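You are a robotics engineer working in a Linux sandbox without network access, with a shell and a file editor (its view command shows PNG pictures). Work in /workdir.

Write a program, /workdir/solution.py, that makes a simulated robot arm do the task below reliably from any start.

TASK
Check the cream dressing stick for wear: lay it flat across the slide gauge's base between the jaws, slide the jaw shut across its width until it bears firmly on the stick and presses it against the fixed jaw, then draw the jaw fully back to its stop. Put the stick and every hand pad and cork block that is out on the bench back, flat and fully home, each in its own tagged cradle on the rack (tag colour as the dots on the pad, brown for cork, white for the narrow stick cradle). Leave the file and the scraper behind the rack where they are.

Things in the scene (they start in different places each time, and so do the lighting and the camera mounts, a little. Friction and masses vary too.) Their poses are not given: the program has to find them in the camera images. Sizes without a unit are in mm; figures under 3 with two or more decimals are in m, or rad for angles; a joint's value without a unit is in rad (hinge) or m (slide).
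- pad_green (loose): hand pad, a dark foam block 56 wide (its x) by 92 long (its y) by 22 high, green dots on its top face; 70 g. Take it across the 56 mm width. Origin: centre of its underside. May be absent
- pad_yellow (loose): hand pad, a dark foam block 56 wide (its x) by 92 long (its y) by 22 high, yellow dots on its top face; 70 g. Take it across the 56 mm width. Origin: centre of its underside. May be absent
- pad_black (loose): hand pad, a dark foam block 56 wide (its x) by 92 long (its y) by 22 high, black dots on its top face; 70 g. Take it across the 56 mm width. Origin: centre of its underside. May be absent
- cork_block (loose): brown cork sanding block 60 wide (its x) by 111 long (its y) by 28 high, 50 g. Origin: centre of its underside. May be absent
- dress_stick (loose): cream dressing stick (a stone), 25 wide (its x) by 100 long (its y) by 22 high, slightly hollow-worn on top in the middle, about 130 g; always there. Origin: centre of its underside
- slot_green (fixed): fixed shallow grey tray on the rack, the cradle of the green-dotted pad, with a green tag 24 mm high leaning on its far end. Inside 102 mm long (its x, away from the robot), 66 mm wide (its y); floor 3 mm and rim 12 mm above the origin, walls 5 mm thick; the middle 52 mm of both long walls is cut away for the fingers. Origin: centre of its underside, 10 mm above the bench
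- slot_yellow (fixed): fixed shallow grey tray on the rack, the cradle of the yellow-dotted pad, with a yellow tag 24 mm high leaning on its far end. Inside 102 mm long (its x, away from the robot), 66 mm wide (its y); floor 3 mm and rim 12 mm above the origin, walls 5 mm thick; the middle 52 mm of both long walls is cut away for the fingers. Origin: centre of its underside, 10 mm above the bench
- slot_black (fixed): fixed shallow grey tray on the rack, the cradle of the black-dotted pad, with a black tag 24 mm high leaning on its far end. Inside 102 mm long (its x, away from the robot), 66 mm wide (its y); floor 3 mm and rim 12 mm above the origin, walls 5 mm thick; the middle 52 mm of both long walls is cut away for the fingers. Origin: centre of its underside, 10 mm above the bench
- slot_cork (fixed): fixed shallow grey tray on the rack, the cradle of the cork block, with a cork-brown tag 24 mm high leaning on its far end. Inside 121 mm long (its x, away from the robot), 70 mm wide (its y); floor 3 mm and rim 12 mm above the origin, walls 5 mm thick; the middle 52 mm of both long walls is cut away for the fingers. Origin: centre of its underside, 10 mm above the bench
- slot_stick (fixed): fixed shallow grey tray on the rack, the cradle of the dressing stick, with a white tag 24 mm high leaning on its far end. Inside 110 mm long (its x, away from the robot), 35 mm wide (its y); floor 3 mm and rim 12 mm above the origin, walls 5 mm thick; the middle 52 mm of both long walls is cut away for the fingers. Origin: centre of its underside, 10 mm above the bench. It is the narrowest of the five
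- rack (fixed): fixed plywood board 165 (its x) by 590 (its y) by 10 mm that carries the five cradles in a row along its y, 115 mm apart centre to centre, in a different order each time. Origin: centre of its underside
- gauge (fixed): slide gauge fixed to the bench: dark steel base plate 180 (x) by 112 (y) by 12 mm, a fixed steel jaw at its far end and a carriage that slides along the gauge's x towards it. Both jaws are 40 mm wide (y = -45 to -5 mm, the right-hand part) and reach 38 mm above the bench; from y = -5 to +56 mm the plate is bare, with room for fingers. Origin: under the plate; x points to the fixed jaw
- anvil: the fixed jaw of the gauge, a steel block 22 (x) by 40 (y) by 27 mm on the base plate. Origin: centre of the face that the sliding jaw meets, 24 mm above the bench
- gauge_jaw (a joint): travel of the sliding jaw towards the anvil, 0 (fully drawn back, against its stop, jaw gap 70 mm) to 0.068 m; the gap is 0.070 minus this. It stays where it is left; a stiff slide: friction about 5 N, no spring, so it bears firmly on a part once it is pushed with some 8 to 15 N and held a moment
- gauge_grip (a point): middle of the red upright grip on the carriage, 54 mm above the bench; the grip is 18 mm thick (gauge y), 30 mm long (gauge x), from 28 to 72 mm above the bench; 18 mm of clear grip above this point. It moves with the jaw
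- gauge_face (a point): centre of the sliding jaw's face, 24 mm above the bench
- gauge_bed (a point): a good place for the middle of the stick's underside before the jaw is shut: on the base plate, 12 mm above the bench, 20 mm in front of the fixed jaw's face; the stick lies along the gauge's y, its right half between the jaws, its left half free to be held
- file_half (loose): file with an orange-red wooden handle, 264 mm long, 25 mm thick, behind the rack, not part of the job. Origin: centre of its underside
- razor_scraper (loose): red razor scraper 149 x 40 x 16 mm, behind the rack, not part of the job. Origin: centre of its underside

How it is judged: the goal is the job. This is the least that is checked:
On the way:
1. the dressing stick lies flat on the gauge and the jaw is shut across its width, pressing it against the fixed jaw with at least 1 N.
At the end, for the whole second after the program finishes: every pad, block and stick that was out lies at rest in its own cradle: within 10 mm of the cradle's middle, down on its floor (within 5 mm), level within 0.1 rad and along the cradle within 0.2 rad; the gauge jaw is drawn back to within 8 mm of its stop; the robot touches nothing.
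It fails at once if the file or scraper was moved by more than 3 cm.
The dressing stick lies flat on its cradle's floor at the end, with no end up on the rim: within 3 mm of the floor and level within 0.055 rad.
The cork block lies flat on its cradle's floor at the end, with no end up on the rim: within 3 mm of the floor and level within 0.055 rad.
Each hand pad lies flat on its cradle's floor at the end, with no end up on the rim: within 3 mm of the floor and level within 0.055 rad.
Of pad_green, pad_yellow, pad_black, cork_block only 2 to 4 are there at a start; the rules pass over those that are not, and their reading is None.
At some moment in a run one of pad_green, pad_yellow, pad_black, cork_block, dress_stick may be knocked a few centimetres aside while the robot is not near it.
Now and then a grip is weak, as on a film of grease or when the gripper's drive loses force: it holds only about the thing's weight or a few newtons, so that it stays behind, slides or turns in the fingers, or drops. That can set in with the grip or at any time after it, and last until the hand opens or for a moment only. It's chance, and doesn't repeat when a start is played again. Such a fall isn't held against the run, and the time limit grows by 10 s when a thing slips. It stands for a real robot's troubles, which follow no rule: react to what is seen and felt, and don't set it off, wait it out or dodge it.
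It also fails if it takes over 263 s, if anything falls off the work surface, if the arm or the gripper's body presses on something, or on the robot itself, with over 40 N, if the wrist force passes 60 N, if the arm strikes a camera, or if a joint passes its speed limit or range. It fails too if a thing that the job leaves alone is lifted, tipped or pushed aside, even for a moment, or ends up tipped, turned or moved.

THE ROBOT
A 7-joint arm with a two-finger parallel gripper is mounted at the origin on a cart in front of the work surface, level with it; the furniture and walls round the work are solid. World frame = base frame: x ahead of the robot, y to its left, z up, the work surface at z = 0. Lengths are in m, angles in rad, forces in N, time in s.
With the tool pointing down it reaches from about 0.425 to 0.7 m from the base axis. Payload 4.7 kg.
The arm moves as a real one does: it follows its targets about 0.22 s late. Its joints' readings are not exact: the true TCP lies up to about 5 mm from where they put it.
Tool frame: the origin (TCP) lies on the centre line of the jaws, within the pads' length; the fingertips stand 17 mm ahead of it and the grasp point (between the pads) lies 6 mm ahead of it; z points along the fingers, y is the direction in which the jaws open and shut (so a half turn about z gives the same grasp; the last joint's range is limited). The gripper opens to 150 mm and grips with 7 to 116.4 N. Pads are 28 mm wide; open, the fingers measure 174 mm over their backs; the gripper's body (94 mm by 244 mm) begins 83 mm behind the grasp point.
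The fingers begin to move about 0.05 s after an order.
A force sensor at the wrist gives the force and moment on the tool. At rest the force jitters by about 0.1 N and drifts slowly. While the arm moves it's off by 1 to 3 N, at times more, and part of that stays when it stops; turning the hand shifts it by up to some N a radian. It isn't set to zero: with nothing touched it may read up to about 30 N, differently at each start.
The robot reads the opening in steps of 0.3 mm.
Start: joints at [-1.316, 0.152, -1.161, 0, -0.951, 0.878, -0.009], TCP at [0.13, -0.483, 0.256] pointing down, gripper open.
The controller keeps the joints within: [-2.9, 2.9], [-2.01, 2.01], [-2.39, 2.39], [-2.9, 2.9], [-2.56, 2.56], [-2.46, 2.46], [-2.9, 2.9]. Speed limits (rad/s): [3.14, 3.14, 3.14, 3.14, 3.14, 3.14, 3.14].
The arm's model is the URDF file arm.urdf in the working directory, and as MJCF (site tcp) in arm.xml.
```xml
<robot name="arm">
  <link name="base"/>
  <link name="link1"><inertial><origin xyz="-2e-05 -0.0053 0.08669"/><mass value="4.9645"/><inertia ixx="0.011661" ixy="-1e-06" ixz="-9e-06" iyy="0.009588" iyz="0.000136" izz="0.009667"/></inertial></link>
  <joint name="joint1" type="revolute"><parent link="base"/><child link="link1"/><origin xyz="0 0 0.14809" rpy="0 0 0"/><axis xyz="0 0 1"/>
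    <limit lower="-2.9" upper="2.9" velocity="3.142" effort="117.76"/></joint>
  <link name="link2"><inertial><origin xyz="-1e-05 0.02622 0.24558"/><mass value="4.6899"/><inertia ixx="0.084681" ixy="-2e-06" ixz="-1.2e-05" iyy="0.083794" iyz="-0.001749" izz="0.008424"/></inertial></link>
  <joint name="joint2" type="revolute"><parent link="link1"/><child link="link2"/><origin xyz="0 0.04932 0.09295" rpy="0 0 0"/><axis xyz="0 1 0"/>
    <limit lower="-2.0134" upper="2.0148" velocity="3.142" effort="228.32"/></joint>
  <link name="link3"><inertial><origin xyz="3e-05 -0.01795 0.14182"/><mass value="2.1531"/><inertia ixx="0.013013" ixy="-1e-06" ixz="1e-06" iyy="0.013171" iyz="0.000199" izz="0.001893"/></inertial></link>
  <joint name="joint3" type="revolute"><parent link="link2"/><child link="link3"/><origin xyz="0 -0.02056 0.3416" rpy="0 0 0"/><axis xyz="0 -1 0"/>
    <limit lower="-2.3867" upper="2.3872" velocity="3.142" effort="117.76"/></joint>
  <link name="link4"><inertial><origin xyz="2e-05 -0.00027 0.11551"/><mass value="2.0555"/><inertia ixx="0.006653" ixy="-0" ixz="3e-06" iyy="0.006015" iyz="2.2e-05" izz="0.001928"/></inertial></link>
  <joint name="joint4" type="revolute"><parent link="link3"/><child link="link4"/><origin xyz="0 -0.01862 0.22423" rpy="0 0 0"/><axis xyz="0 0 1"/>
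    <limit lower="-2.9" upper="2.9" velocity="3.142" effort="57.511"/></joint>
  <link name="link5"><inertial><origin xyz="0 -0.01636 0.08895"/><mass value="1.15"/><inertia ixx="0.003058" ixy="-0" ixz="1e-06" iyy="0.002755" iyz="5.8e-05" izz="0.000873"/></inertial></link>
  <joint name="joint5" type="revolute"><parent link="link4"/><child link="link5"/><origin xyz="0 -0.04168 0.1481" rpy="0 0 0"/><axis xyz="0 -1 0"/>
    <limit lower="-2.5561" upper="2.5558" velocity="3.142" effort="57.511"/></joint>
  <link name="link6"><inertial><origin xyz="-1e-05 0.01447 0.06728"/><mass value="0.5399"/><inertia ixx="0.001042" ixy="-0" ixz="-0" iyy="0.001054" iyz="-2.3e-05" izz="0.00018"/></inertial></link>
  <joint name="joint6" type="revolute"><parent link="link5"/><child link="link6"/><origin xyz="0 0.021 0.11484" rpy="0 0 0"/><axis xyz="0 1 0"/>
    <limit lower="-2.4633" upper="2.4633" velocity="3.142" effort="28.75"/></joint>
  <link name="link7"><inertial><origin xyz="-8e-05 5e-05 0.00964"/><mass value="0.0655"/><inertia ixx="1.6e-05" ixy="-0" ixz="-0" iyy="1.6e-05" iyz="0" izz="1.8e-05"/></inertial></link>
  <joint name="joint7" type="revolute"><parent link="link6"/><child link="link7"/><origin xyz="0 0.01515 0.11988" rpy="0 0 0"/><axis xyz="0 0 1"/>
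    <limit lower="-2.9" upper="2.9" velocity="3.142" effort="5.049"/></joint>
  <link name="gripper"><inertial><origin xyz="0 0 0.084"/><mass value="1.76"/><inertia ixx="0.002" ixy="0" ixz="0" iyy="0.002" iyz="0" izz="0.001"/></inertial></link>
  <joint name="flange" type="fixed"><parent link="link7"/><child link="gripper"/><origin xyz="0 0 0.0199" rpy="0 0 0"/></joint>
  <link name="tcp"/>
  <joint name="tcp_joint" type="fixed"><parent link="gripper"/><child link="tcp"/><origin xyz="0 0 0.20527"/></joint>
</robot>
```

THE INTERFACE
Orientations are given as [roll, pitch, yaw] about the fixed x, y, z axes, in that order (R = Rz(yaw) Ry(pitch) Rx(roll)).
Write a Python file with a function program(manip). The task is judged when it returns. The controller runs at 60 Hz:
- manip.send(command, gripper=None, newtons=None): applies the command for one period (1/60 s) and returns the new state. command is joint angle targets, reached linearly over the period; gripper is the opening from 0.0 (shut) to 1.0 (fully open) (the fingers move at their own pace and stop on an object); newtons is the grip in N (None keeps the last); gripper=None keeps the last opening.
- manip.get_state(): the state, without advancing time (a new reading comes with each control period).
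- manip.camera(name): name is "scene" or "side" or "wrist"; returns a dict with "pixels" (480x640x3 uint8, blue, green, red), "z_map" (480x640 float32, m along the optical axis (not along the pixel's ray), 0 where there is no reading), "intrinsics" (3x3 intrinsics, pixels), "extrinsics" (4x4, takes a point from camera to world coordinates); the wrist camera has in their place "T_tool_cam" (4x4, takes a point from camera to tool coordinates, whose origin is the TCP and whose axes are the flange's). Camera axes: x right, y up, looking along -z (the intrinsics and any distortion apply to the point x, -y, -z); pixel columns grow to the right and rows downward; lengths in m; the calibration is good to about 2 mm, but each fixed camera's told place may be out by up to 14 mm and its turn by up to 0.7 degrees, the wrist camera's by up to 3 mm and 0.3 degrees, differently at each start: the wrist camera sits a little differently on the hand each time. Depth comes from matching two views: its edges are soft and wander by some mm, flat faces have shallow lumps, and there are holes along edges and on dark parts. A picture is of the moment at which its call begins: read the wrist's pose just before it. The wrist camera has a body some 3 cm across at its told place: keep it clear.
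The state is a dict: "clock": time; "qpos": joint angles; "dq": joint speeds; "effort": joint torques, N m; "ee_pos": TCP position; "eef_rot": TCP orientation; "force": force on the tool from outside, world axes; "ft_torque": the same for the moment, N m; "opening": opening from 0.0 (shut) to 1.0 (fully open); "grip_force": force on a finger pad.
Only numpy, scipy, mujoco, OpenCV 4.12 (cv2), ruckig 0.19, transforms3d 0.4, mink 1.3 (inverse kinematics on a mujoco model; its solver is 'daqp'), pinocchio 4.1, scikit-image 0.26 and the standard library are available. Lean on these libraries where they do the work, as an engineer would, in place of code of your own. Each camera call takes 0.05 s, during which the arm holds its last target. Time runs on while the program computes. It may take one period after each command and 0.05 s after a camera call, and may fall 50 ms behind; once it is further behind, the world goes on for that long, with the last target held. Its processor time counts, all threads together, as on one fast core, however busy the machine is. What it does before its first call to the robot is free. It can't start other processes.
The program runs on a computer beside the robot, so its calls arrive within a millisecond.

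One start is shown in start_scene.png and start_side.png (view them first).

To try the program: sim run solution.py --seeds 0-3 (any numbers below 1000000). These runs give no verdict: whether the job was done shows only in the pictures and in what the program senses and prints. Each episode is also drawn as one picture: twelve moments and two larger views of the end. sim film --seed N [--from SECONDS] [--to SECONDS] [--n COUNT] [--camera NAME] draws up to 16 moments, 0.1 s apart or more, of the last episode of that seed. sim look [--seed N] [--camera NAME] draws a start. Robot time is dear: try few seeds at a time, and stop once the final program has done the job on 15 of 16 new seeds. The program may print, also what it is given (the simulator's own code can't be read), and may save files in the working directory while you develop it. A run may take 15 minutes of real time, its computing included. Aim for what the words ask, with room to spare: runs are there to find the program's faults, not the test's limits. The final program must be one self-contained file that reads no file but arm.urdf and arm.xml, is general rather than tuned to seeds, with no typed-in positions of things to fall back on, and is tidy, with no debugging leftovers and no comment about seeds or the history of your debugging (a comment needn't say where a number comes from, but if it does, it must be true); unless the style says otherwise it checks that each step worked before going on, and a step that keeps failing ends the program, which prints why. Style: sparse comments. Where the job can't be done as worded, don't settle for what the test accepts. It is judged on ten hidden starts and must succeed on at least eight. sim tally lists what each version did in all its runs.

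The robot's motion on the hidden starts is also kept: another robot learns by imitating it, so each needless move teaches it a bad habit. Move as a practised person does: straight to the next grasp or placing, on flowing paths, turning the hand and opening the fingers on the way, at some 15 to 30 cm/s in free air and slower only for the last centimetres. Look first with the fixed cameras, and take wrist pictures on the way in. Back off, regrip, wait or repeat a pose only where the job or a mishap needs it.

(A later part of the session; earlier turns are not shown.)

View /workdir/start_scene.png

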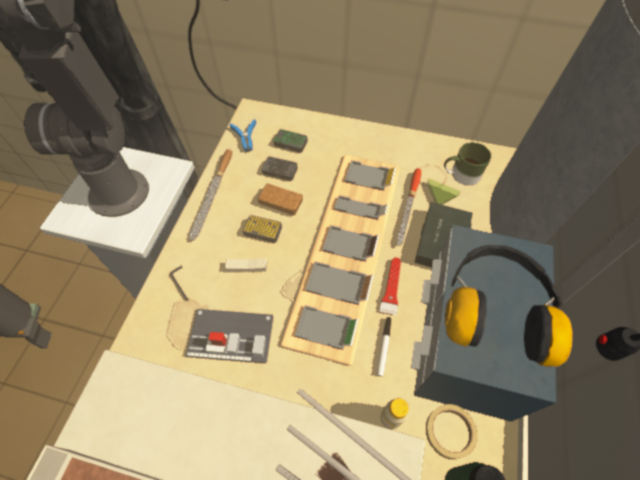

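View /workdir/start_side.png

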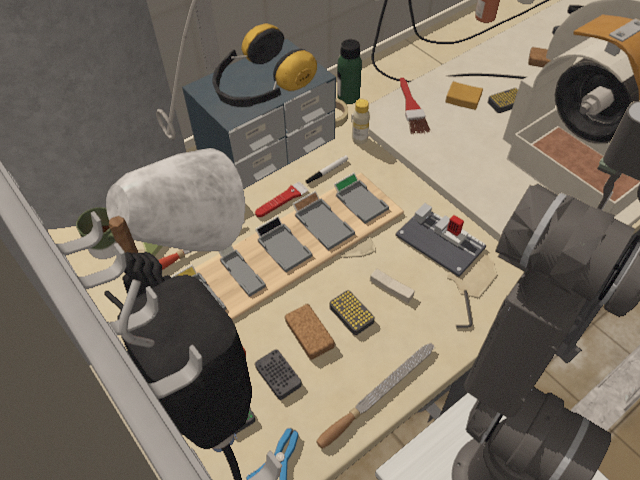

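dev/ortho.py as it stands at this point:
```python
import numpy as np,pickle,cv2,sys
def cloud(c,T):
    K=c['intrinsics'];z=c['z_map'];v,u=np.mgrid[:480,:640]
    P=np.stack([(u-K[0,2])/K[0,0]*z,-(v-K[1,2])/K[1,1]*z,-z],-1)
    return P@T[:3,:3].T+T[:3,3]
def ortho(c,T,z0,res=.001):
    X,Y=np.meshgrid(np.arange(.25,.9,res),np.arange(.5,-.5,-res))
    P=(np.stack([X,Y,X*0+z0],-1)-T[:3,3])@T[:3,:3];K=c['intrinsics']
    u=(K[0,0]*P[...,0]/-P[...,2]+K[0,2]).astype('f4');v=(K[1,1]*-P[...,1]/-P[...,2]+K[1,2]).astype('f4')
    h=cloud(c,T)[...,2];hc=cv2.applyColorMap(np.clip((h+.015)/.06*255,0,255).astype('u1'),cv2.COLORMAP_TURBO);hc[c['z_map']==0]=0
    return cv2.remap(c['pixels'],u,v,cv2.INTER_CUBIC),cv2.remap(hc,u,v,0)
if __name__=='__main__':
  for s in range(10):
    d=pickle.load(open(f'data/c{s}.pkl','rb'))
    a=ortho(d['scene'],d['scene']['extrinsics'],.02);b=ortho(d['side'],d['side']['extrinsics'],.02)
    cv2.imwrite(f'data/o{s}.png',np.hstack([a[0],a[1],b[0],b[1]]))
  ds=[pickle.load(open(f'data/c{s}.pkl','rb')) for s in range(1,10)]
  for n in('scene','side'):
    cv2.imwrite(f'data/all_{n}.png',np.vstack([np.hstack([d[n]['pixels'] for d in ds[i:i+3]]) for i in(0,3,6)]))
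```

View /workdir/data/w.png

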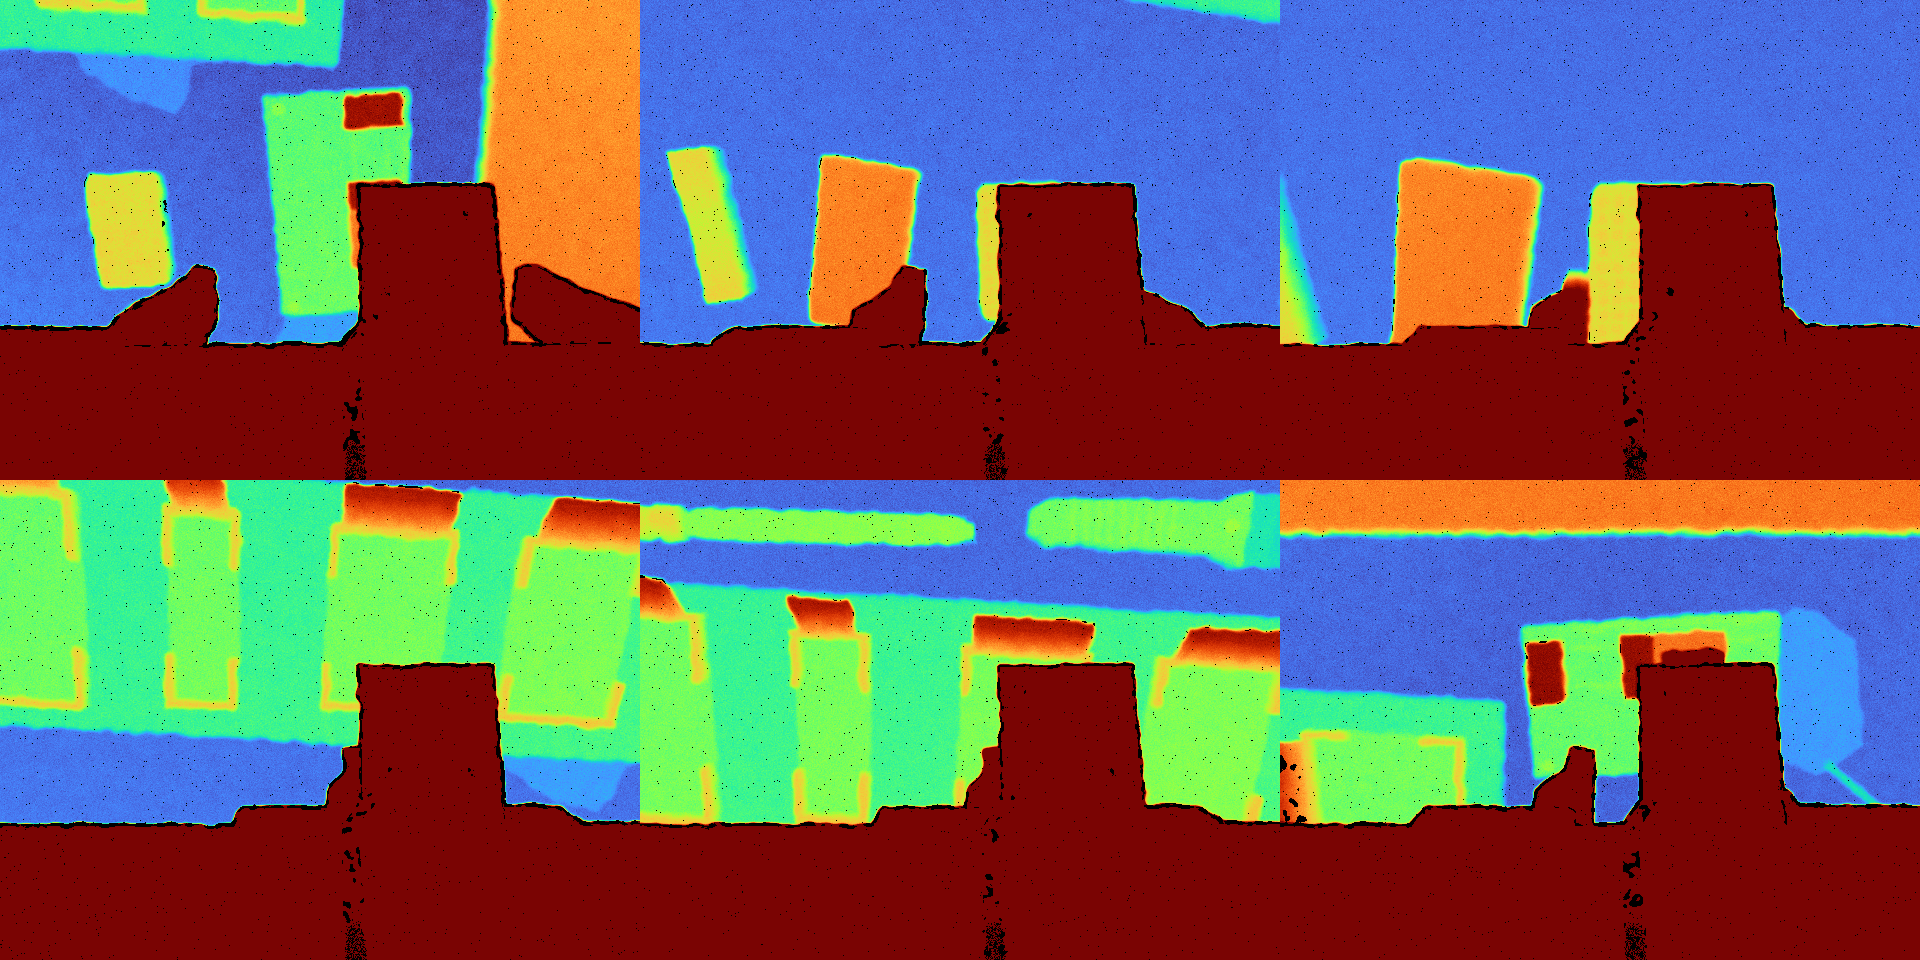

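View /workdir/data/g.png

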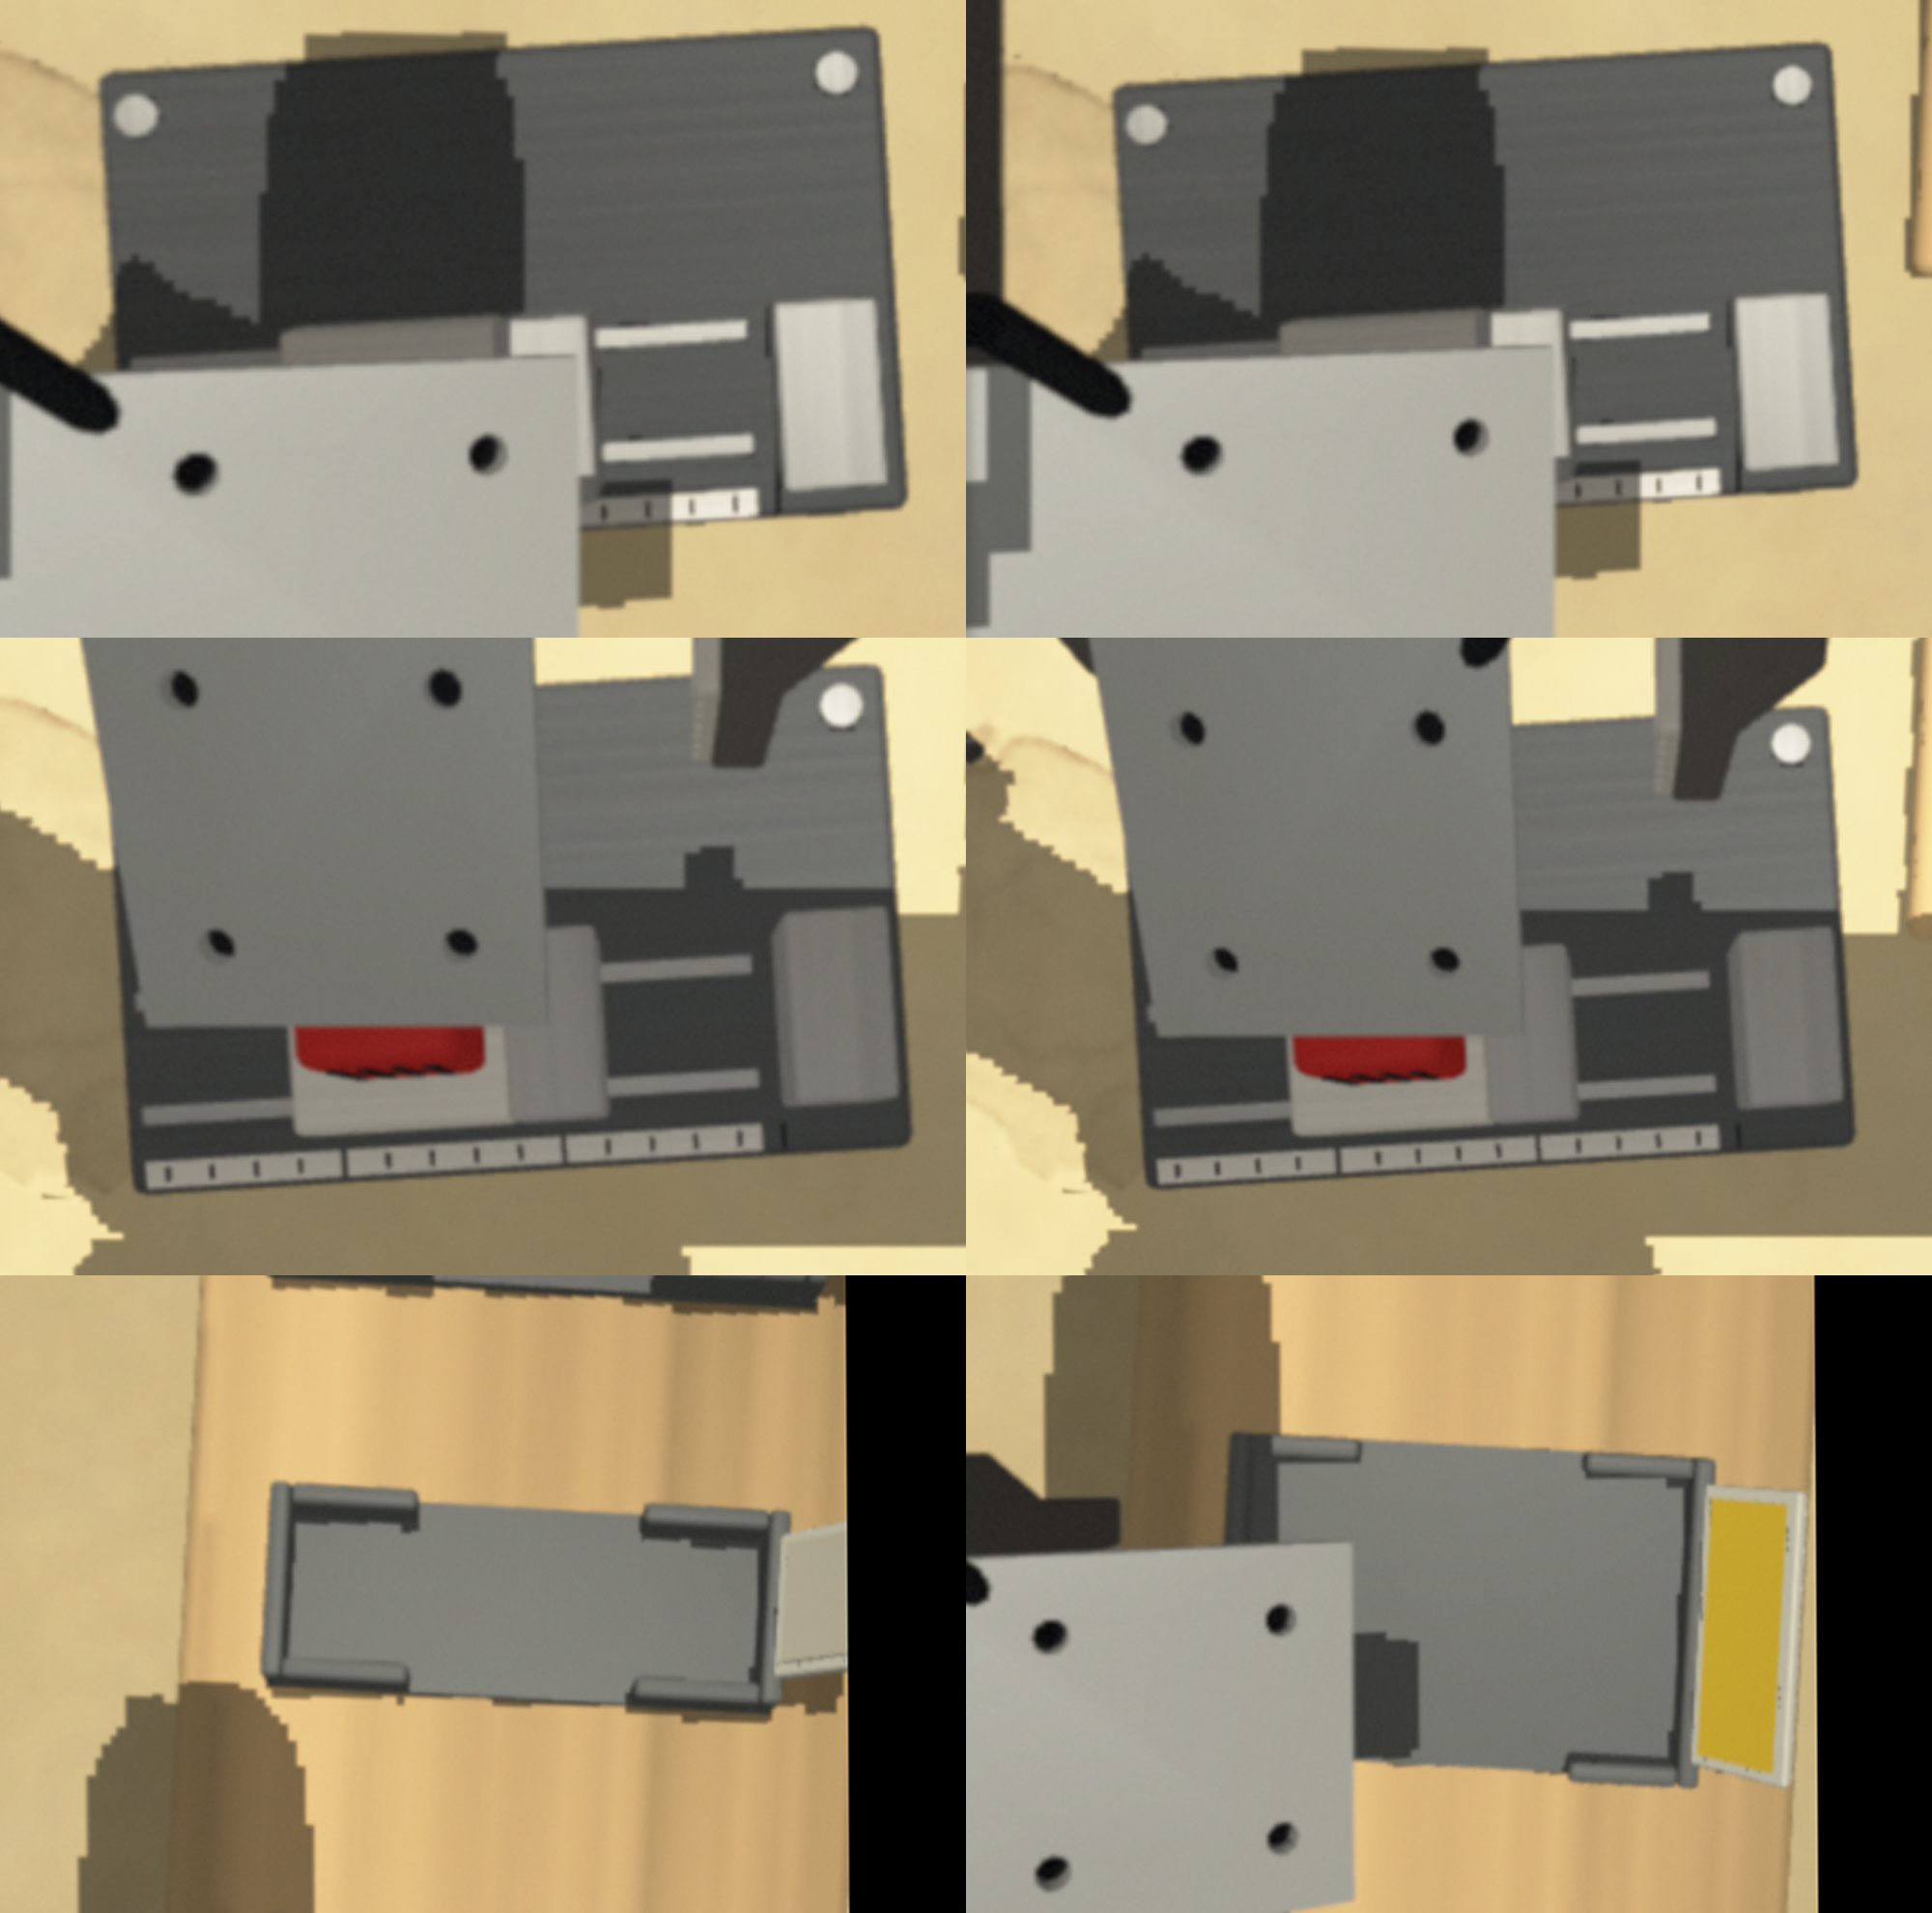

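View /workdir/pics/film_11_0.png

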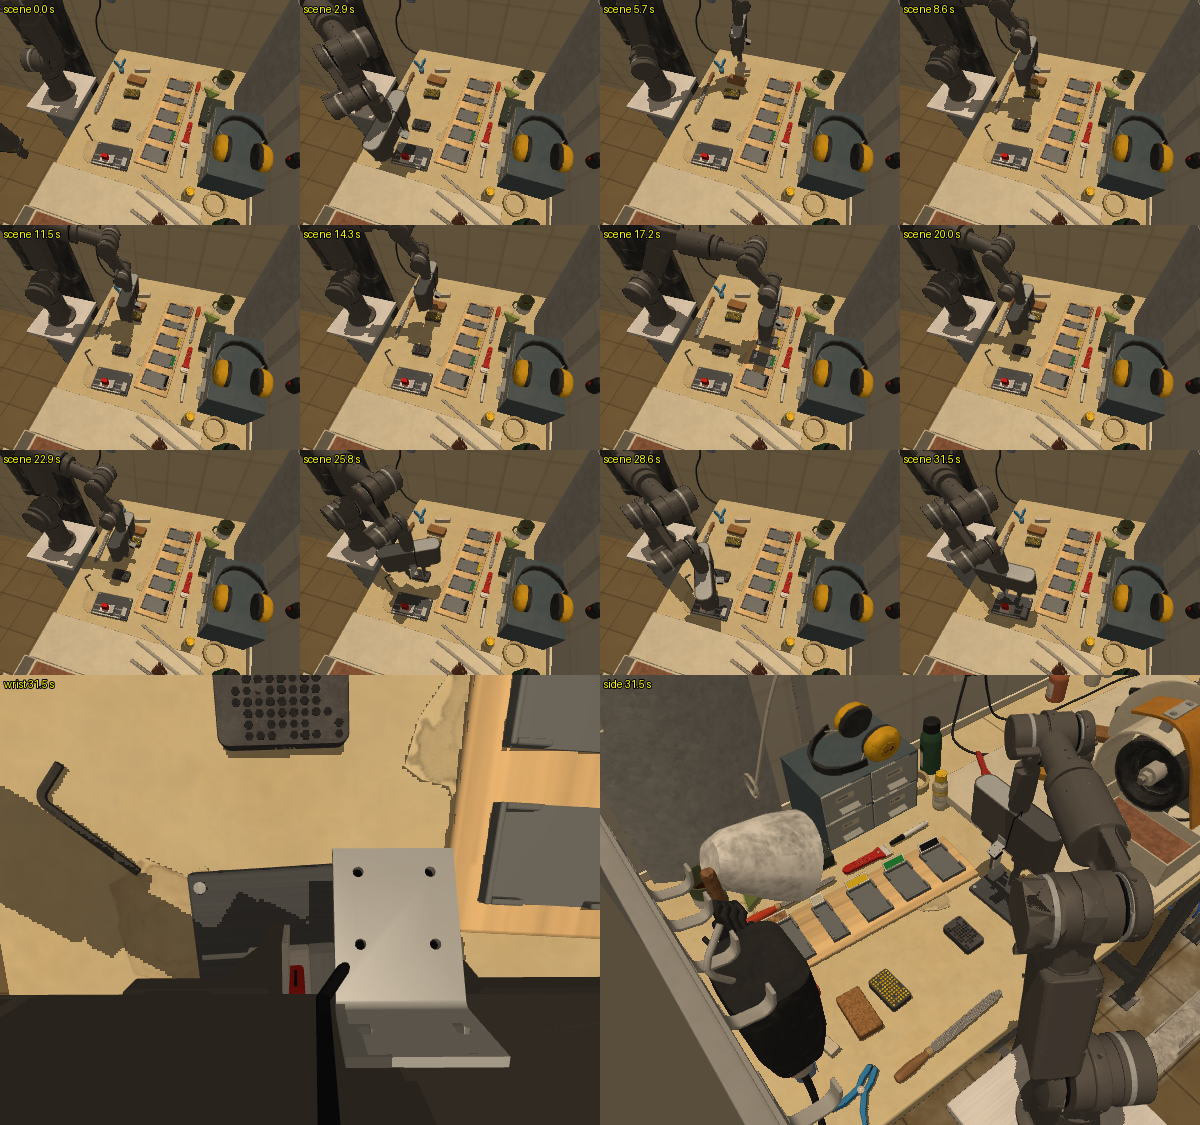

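```bash
cd /workdir; cat > dev/fing.py <<'E'
import sys; sys.path.insert(0,'dev')
from ortho import *
np.set_printoptions(precision=1,suppress=True,linewidth=200)
ims=[];pl=np.zeros((700,1920,3),'u1')
for s in range(10):
    d=pickle.load(open(f'data/c{s}.pkl','rb'));c=d['wrist'];P=cloud(c,c['T_tool_cam'])*1e3;ok=c['z_map']>0
    hc=cv2.applyColorMap(np.clip((P[...,2]+70)/100*255,0,255).astype('u1'),cv2.COLORMAP_TURBO);hc[~ok]=0
    if s<4:ims.append(cv2.resize(np.hstack([c['pixels'][170:360],hc[170:360]]),None,fx=1.5,fy=1.5))
    Q=P[ok&(P[...,2]>-70)&(P[...,2]<40)&(abs(P[...,1])>60)]
    o=[]
    for sg in(1,-1):
        F=Q[Q[:,1]*sg>0]
        inner=F[(abs(F[:,0])<8)&(F[:,2]>-8)&(F[:,2]<10)&(abs(F[:,1])<85)]
        y=np.median(inner[:,1])
        fr=F[(abs(abs(F[:,1])-abs(y)-8)<3)&(F[:,2]>-20)&(F[:,2]<8)]
        o+=[y,np.median(fr[:,0]),len(inner),len(fr)]
    B=P[200:340,390:470].reshape(-1,3);B=B[ok[200:340,390:470].ravel()]
    Bd=P[370:460,50:300][ok[370:460,50:300]]
    print(s,np.array(o),round((o[0]+o[4])/2,1),round(o[0]-o[4],1),np.median(B,0),np.median(Bd,0))
    if s<2:
        for q in Q:
            cv2.circle(pl,(int(650+q[1]*5),int(400+q[2]*5)),0,(255*s,255,0));cv2.circle(pl,(int(1600+q[0]*5),int(400+q[2]*5)),0,(255*s,255,255*int(q[1]>0)))
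cv2.imwrite('data/w.png',np.vstack(ims+[pl]))
E
python3 dev/fing.py
```

View /workdir/data/w.png

```text
0 [ 74.1 -12.9 329.  174.  -76.  -12.6 572.  133. ] -0.9 150.0 [ -47.2   -1.1 -105.2] [ -27.8   44.3 -123.8]
1 [ 77.5 -12.8 384.  160.  -73.9 -12.9 626.  116. ] 1.8 151.4 [ -47.    -1.3 -104.5] [ -28.    44.2 -124.1]
2 [ 73.9 -13.2 386.  170.  -75.7 -12.1 643.  119. ] -0.9 149.6 [ -46.9   -1.4 -104.1] [ -27.4   44.6 -123.2]
3 [ 74.8 -14.9 323.  152.  -75.3 -14.5 611.  128. ] -0.2 150.1 [ -47.5   -0.9 -106.2] [ -29.7   43.2 -126.4]
4 [ 74.5 -15.4 323.  208.  -75.3 -15.3 639.   95. ] -0.4 149.8 [ -46.7   -1.6 -103.5] [ -30.4   42.8 -127.5]
5 [ 74.  -17.  321.  166.  -75.8 -16.2 561.  101. ] -0.9 149.8 [ -47.2   -1.1 -105.1] [ -31.9   42.  -129.6]
6 [ 73.4 -14.2 309.  176.  -76.1 -14.2 588.  136. ] -1.3 149.5 [ -47.8   -0.6 -107.1] [ -29.4   43.2 -126. ]
7 [ 75.5 -14.5 355.  145.  -74.8 -14.4 604.   83. ] 0.4 150.3 [ -47.4   -0.9 -105.8] [ -29.5   43.  -126. ]
8 [ 75.7 -13.7 378.  182.  -74.7 -13.1 596.  125. ] 0.5 150.4 [ -47.3   -1.1 -105.4] [ -28.8   43.7 -125.2]
9 [ 73.7 -14.5 328.  182.  -77.3 -14.1 660.  127. ] -1.8 151.0 [ -47.3   -1.1 -105.4] [ -29.    43.4 -125.4]
```

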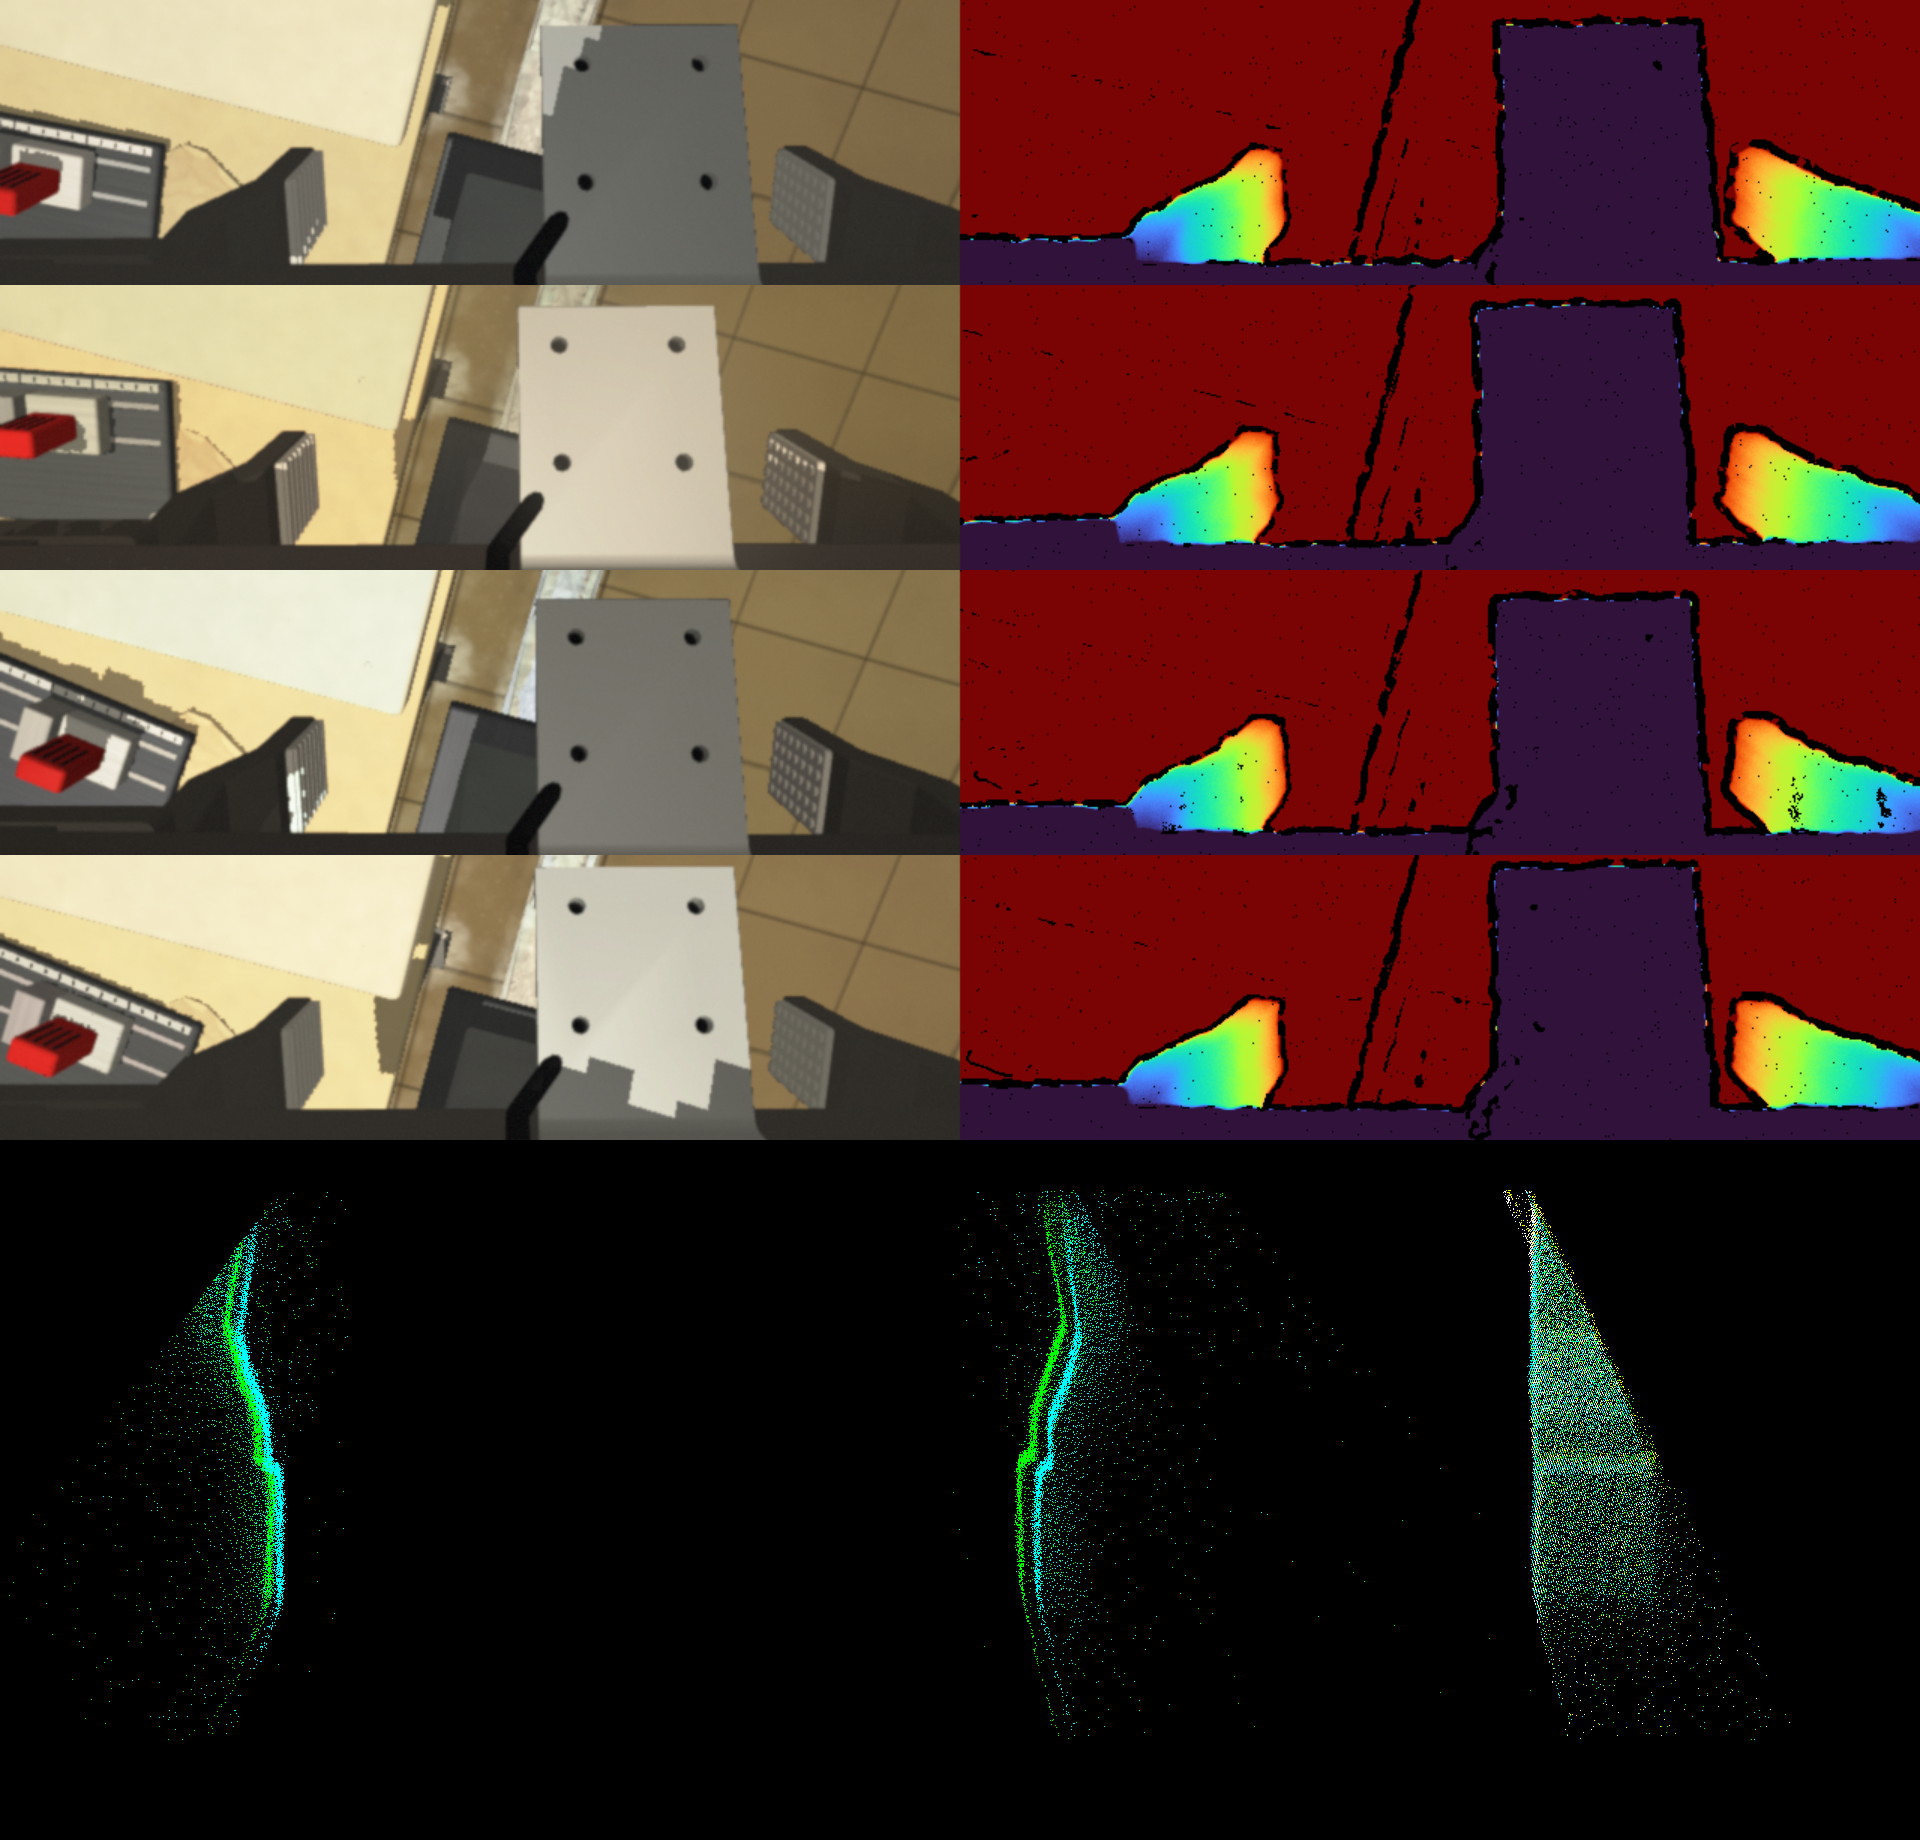

